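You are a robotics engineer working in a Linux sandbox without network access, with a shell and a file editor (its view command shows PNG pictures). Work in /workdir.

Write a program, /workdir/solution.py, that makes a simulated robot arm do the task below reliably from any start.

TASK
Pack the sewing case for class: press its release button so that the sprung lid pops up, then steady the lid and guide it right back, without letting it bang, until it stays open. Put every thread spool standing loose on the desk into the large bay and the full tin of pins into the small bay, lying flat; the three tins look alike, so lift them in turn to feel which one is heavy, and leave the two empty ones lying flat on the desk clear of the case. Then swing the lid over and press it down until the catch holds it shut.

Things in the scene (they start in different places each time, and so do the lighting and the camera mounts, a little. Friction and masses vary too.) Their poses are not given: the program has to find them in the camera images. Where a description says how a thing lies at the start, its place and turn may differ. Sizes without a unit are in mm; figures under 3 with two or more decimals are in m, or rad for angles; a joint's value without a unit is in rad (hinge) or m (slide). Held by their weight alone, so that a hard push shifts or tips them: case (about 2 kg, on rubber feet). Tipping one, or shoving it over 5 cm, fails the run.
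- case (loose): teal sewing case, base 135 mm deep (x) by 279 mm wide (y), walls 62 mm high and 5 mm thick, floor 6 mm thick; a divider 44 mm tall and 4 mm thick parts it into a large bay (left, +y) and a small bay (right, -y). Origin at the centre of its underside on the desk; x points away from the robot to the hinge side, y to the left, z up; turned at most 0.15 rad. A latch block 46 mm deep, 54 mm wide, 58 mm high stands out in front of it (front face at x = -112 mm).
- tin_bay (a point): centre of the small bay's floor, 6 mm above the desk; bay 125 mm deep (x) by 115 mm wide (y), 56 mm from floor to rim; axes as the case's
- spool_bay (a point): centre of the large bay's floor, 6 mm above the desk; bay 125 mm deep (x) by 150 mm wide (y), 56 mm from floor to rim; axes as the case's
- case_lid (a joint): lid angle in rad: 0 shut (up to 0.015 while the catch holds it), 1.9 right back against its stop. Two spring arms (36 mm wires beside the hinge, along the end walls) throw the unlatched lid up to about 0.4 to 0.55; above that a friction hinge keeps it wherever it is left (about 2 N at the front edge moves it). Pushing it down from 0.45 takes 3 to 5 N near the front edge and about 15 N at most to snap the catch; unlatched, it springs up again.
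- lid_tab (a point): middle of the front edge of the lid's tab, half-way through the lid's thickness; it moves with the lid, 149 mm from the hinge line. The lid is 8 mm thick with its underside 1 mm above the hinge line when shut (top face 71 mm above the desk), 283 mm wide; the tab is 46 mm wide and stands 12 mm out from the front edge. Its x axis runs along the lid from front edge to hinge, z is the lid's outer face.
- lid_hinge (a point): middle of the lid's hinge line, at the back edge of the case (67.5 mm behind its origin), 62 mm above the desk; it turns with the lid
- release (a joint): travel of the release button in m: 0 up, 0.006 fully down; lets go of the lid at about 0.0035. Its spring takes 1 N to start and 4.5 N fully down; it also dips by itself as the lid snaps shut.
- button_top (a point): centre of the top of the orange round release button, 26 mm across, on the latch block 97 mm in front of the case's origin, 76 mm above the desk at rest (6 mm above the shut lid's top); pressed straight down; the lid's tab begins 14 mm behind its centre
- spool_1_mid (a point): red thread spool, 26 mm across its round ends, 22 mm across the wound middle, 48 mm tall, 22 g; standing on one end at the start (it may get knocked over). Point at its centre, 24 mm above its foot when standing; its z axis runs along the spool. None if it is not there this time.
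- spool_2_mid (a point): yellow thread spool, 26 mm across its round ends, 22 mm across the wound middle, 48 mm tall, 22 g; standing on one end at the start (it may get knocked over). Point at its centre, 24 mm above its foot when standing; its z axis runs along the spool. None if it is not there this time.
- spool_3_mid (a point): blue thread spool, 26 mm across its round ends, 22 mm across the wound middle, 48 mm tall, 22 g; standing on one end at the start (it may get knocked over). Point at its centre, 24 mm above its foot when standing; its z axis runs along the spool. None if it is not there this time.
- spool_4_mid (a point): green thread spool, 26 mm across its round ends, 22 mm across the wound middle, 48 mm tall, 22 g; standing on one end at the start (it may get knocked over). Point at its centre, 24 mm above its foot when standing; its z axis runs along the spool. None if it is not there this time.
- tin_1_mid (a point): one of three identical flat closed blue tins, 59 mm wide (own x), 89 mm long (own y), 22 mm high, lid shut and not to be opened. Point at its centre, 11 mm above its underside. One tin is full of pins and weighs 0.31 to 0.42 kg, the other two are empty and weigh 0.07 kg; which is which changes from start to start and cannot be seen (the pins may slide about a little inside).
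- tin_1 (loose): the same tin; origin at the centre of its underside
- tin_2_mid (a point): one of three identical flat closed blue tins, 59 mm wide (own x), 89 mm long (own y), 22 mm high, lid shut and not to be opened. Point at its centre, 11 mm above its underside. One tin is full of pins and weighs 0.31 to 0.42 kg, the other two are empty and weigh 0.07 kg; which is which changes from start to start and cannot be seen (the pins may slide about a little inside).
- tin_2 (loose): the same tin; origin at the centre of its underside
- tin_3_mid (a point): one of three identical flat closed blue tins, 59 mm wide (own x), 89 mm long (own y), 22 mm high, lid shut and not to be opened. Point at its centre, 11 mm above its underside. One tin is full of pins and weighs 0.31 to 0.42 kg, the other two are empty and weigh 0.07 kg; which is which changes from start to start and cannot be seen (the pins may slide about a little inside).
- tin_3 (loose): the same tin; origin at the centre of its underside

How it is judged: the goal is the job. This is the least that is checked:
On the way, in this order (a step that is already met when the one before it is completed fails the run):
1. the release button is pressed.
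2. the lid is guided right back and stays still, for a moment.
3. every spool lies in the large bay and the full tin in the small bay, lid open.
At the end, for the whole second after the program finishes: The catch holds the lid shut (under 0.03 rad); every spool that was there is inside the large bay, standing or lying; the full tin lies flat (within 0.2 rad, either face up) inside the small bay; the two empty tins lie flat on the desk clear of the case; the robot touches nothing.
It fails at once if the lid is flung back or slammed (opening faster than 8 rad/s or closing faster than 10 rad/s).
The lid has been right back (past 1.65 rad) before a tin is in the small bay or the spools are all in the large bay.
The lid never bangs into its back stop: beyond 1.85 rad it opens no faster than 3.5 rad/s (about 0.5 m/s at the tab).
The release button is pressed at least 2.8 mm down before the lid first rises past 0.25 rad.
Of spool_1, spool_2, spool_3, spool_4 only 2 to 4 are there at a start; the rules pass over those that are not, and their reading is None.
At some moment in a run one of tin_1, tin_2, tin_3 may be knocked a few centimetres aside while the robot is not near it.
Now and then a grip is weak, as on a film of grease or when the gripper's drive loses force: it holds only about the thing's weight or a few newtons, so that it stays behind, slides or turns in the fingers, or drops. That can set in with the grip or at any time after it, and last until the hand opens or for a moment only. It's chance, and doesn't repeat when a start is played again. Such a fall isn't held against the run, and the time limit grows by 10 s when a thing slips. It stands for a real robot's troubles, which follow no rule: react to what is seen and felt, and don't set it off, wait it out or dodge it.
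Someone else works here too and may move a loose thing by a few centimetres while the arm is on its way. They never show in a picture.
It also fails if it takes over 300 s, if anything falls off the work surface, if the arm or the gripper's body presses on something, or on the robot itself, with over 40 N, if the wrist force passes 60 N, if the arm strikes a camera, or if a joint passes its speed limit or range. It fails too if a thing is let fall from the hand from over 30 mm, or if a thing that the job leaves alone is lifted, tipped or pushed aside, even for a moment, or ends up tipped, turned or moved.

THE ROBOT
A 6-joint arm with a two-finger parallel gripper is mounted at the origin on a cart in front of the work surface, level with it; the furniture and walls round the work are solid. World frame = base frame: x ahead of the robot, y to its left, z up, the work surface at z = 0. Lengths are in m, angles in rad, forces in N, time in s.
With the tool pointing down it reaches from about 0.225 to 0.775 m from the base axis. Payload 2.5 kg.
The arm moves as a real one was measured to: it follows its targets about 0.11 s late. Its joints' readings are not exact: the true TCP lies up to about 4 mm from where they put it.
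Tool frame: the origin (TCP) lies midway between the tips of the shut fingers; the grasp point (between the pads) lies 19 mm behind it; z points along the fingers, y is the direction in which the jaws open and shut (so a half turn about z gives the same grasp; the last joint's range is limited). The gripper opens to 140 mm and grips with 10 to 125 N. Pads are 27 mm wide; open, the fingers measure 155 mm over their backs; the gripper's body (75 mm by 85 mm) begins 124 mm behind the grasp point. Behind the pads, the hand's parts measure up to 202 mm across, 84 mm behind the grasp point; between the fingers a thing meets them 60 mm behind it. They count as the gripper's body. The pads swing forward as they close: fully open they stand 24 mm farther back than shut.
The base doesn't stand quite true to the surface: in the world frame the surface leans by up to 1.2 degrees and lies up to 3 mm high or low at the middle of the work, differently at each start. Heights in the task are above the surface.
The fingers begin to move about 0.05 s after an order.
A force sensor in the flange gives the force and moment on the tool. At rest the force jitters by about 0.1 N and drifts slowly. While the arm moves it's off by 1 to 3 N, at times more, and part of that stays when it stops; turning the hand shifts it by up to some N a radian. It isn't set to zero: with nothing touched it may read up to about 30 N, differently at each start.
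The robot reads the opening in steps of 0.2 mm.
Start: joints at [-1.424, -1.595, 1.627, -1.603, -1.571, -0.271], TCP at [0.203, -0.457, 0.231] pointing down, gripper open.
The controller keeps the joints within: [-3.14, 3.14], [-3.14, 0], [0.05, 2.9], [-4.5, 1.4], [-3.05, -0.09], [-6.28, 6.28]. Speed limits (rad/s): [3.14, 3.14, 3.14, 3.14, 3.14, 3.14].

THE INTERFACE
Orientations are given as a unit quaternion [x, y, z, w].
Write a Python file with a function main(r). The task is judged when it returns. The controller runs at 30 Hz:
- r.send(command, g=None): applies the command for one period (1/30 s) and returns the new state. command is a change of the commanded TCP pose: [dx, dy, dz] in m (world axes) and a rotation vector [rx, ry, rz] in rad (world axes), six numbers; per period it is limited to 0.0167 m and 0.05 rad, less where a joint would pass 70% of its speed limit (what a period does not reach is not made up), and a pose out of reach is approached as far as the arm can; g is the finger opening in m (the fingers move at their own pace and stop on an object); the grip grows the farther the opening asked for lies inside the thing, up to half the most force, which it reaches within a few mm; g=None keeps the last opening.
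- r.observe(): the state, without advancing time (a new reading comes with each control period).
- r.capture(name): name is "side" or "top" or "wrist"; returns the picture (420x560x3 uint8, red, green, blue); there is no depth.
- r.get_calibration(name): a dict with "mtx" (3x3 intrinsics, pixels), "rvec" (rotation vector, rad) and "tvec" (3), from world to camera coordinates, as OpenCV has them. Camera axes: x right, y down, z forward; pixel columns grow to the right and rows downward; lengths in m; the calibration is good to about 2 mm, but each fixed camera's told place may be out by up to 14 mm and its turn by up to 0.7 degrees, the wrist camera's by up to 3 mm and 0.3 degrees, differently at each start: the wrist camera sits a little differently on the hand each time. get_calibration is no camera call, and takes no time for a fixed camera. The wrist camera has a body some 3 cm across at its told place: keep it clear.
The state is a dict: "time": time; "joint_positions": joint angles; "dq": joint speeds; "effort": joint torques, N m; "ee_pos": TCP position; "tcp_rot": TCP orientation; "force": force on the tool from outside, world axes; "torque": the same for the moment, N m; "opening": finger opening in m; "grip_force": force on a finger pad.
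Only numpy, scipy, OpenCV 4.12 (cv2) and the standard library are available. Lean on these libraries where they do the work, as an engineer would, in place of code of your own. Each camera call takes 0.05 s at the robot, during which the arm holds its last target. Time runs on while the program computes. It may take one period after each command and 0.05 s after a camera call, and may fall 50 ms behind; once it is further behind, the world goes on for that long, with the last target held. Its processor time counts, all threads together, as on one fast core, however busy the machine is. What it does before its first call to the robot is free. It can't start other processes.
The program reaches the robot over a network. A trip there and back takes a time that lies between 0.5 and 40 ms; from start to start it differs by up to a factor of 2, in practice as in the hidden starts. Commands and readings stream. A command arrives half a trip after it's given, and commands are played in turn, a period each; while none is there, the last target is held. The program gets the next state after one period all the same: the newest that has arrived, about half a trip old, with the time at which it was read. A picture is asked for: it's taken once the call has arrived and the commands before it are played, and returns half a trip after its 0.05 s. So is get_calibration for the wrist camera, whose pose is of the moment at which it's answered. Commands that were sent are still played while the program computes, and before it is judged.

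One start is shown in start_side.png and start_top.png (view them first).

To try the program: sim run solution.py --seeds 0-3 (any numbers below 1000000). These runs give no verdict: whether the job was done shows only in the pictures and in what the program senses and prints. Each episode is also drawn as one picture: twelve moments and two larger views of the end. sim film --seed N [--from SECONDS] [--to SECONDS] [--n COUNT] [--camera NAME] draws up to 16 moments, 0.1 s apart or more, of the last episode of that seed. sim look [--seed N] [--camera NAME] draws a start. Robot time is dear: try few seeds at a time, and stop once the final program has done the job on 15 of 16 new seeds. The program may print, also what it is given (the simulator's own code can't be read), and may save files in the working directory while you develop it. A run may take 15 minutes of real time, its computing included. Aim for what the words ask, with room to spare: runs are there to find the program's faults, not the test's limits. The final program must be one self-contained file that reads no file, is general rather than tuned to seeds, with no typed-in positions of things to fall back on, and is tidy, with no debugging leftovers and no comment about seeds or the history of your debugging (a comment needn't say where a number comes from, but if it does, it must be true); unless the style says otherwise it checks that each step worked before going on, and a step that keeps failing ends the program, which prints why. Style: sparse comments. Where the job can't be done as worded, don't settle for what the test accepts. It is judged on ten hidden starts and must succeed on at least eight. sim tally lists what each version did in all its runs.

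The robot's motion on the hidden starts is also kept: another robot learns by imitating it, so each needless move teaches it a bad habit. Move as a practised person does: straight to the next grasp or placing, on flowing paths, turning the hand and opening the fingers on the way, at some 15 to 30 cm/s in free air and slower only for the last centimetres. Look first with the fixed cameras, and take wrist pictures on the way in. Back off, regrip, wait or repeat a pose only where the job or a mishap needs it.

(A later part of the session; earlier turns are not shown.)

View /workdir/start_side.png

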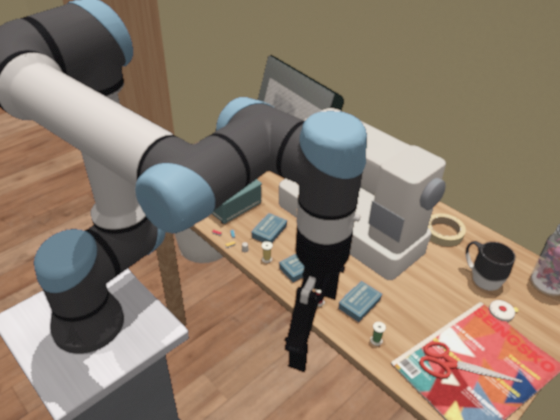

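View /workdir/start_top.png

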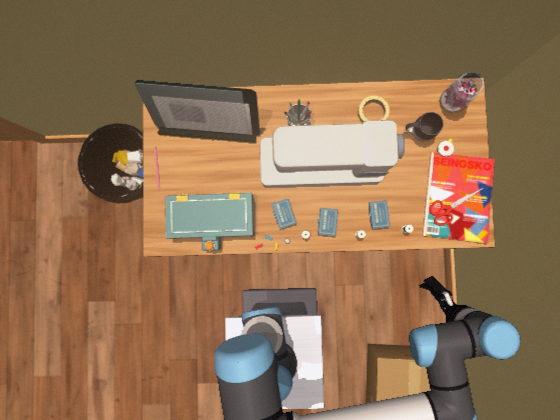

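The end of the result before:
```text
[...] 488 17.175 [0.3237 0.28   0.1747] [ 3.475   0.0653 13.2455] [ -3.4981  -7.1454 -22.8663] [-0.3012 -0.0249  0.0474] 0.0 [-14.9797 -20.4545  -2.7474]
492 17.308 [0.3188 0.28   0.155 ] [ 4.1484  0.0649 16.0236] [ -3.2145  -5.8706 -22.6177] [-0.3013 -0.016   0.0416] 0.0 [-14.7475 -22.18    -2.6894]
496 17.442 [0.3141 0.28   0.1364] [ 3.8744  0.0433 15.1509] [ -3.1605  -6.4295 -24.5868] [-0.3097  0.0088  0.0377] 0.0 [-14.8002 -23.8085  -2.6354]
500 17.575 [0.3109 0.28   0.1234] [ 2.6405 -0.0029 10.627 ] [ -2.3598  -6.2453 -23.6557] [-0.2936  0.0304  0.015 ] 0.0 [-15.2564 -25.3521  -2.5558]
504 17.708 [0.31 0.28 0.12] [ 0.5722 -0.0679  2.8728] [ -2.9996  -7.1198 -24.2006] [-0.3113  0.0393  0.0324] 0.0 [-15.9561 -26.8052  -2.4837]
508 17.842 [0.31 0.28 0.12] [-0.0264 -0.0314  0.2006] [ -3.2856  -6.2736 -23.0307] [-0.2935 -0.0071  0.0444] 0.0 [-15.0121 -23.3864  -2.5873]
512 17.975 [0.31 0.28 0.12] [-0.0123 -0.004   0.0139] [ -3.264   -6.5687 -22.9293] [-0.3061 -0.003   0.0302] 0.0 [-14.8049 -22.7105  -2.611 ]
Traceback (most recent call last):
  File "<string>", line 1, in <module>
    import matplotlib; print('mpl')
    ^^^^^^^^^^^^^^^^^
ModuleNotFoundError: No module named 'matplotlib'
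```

```bash
cd /workdir; cat > a2.py <<'E'
import pickle,cv2,numpy as np
np.set_printoptions(precision=3,suppress=True,linewidth=170)
log,pics=pickle.load(open('d/p1.pkl','rb'))
def bp(c,u,v,z):
    Rm=cv2.Rodrigues(np.array(c['rvec'],float))[0]; C=-Rm.T@np.ravel(c['tvec']); d=Rm.T@np.linalg.inv(c['mtx'])@[u,v,1]; return C+d*(z-C[2])/d[2]
c=pics[0][3]
for n,u,v,z in [('btn',198,238,.076),('deskFL',139,255,0),('deskFR',484,245,0),('deskBL',139,90,0),('sm base',257,186,.05),('sm top',270,168,.22),('sm R',390,168,.22),('mon',150,135,0),('mon',250,141,0),('tin',283,211,.02),('tin',378,209,.02),('mag',416,235,0),('thimble',282,240,0.02),('clip',255,245,0)]: print(n,bp(c,u,v,z))
print(bp(pics[9][3],395,272,.076),pics[9][:2])
a=cv2.resize(pics[9][2][200:420,0:560],None,fx=3,fy=3,interpolation=cv2.INTER_CUBIC)
b=cv2.resize(pics[6][2][200:420,0:560],None,fx=3,fy=3,interpolation=cv2.INTER_CUBIC)
t=cv2.resize(pics[0][2][170:265,150:430],None,fx=6,fy=6,interpolation=cv2.INTER_NEAREST)
cv2.imwrite('m.png',np.vstack([a,b,t])[...,::-1])
print([ (i,p[0],p[1]) for i,p in enumerate(pics)])
E
python3 a2.py
```

View /workdir/m.png

```text
btn [0.424 0.219 0.076]
deskFL [0.374 0.44  0.   ]
deskFR [ 0.372 -0.735  0.   ]
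deskBL [0.955 0.437 0.   ]
sm base [0.592 0.024 0.05 ]
sm top [ 0.621 -0.028  0.22 ]
sm R [ 0.609 -0.381  0.22 ]
mon [0.791 0.399 0.   ]
mon [0.758 0.048 0.   ]
tin [ 0.508 -0.059  0.02 ]
tin [ 0.504 -0.38   0.02 ]
mag [ 0.413 -0.509  0.   ]
thimble [ 0.41  -0.053  0.02 ]
clip [0.396 0.04  0.   ]
[ 0.556 -0.389  0.076] ('c', 'side')
[(0, 'start', 'top'), (1, 'start', 'side'), (2, 'start', 'wrist'), (3, 'a', 'wrist'), (4, 'a', 'side'), (5, 'moving', 'wrist'), (6, 'b', 'wrist'), (7, 'b', 'side'), (8, 'c', 'wrist'), (9, 'c', 'side'), (10, 'd', 'wrist'), (11, 'd', 'side'), (12, 'e', 'wrist'), (13, 'e', 'top'), (14, 'e', 'side'), (15, 'f', 'wrist')]
```

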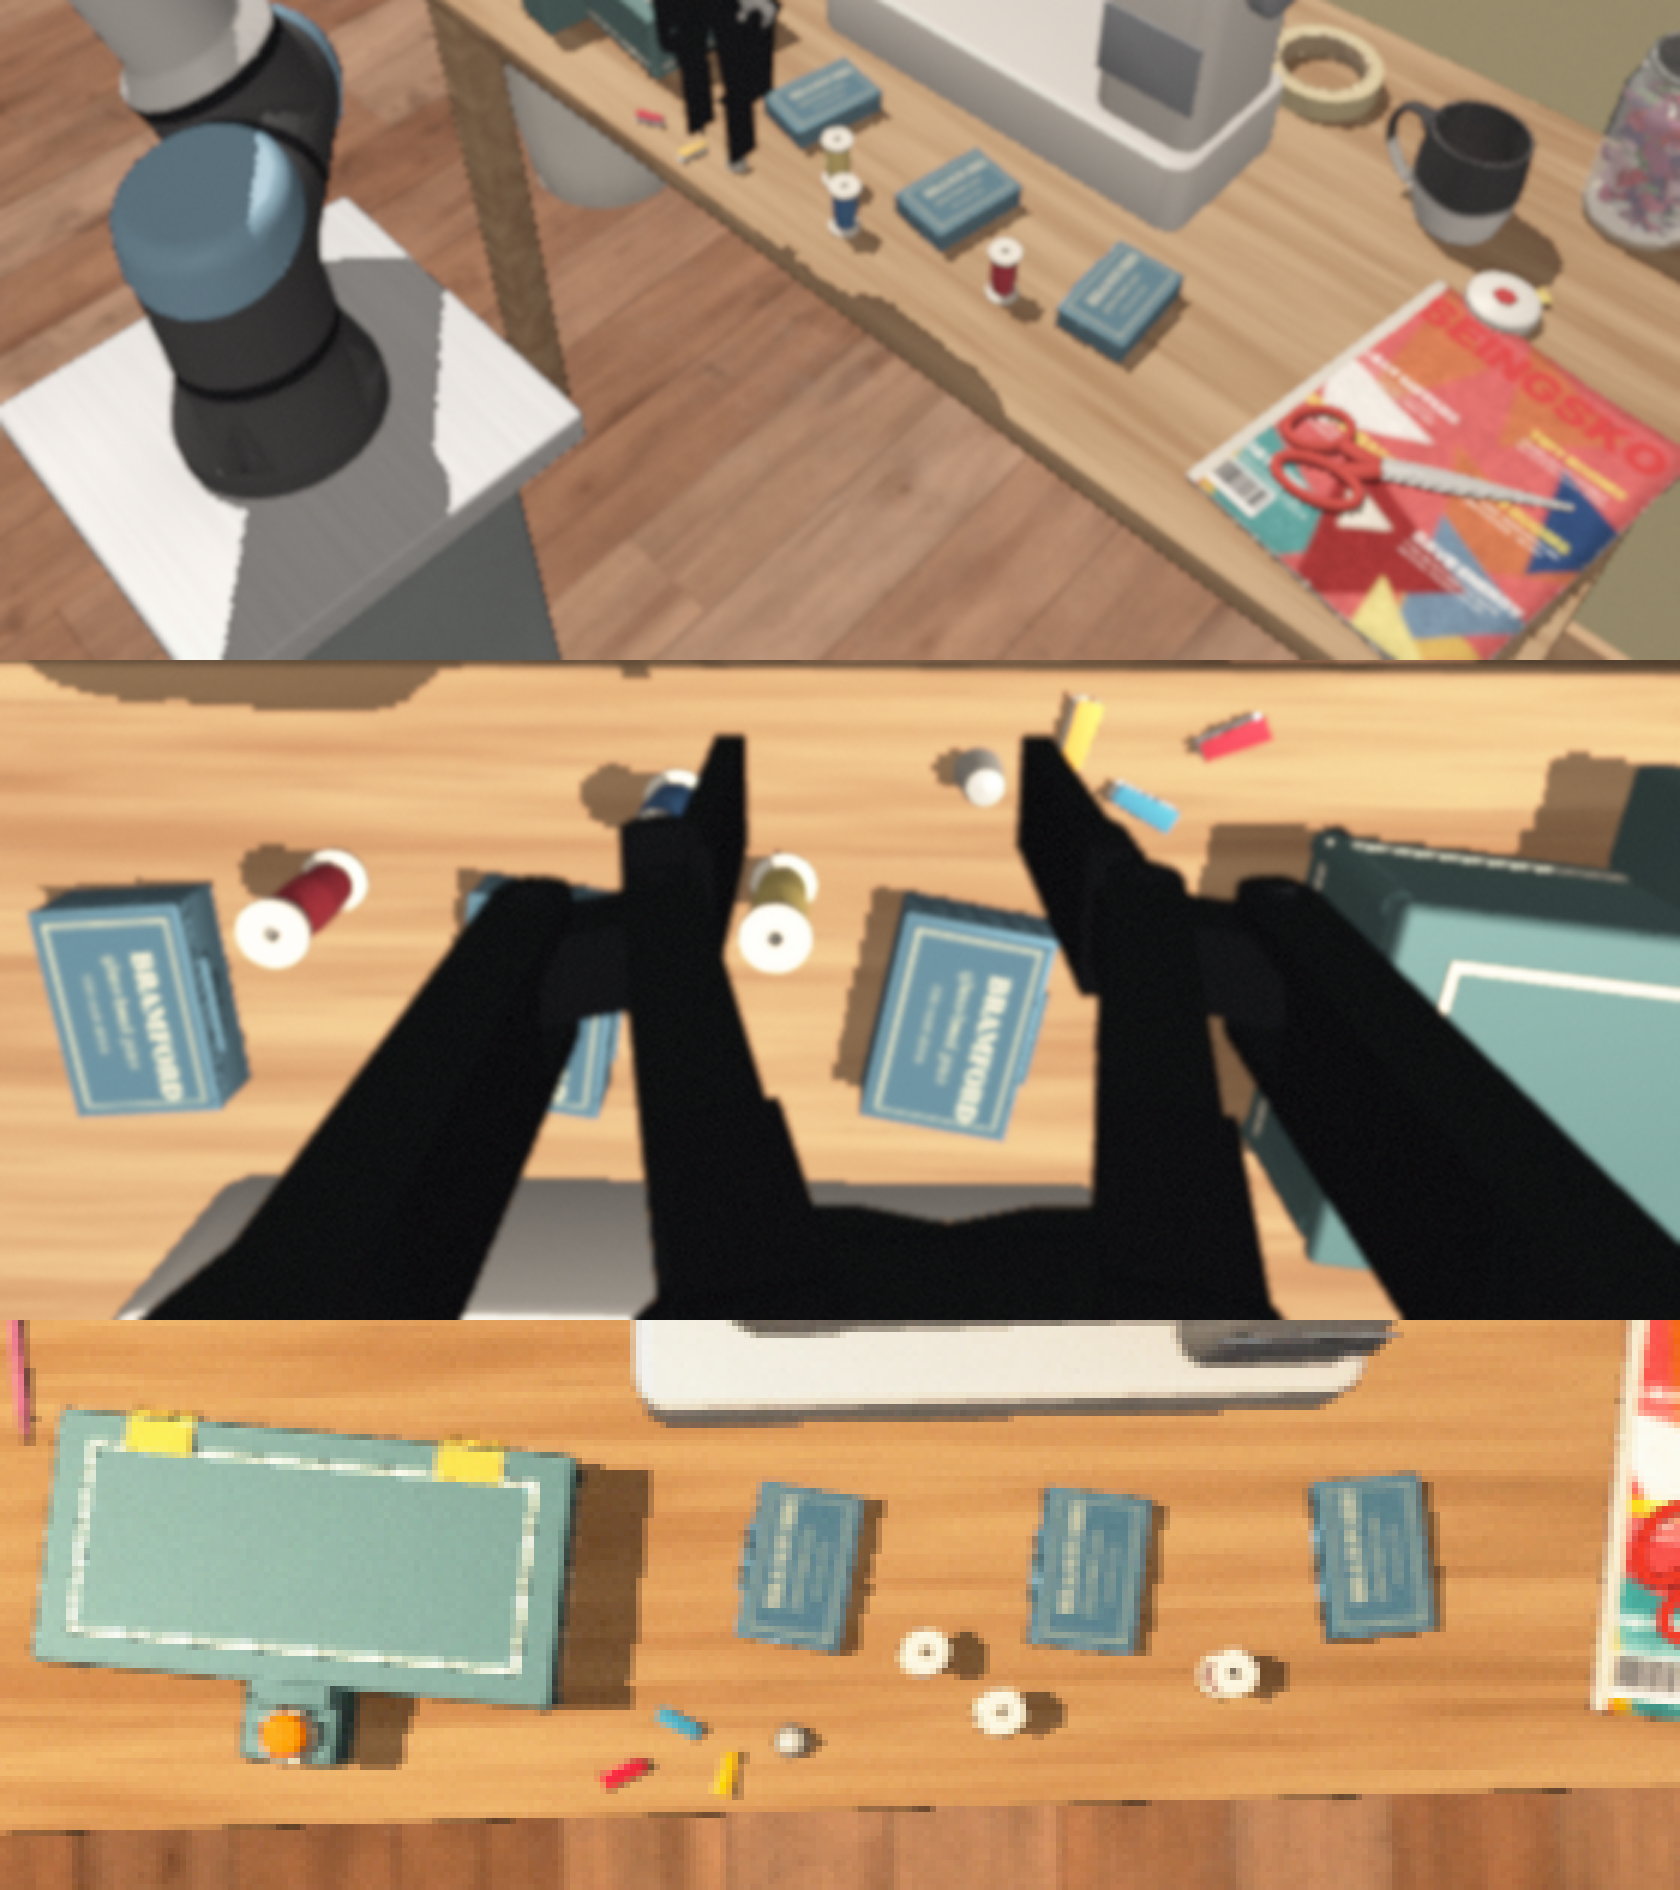

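```bash
cd /workdir; cat > a3.py <<'E'
import pickle,cv2,numpy as np
log,pics=pickle.load(open('d/p1.pkl','rb'))
im=pics[6][2]
for n,u,v in [('tintop',300,345),('tinside',70,310),('tinfront',325,283),('casefront',500,278),('caseside',430,310),('lid',530,350),('wood',200,215),('shadow',420,265),('grip',150,340),('grip2',195,305),('white',250,294),('yellow',260,277),('red',107,278),('blue',224,246),('latch',550,260)]: print(n,im[v,u])
for i in range(1,9):
    im=cv2.imread(f'pics/look_{i}.png')[...,::-1].astype(int); sub=im[170:255,140:420].reshape(-1,3)
    R,G,B=sub.T
    print(i,'teal',np.median(sub[(G-R>15)&(G>B)],0),'tin',np.median(sub[(B-R>25)&(B>G)],0),'wood',np.median(sub[(R-B>50)],0),'white',np.median(sub[(R>180)&(B>.78*R)&(R>G-4)],0))
E
python3 a3.py
```

```text
tintop [112 150 165]
tinside [117 152 164]
tinfront [56 69 74]
casefront [51 65 64]
caseside [12 13 15]
lid [138 177 169]
wood [233 186 133]
shadow [129  98  70]
grip [15 17 17]
grip2 [21 21 23]
white [255 254 250]
yellow [138 119  70]
red [157  49  56]
blue [47 72 99]
latch [43 56 54]
1 teal [143. 176. 162.] tin [103. 136. 142.] wood [212. 150.  90.] white [238. 226. 205.]
2 teal [118. 149. 132.] tin [ 93. 128. 130.] wood [211. 144.  81.] white [236. 222. 188.]
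3 teal [152. 185. 169.] tin [104. 138. 143.] wood [223. 158.  92.] white [241.  233.  216.5]
4 teal [156. 187. 177.] tin [118. 151. 161.] wood [213. 150.  93.] white [240. 227. 212.]
5 teal [155. 195. 179.] tin [123. 163. 172.] wood [239. 178. 104.] white [224. 224. 227.]
6 teal [159. 194. 173.] tin [120. 161. 166.] wood [240. 174.  99.] white [223. 223. 224.]
7 teal [142. 172. 164.] tin [118. 144. 154.] wood [211. 150.  94.] white [201. 194. 195.]
8 teal [131. 164. 153.] tin [104. 136. 144.] wood [204. 143.  85.] white [208. 204. 198.]
```

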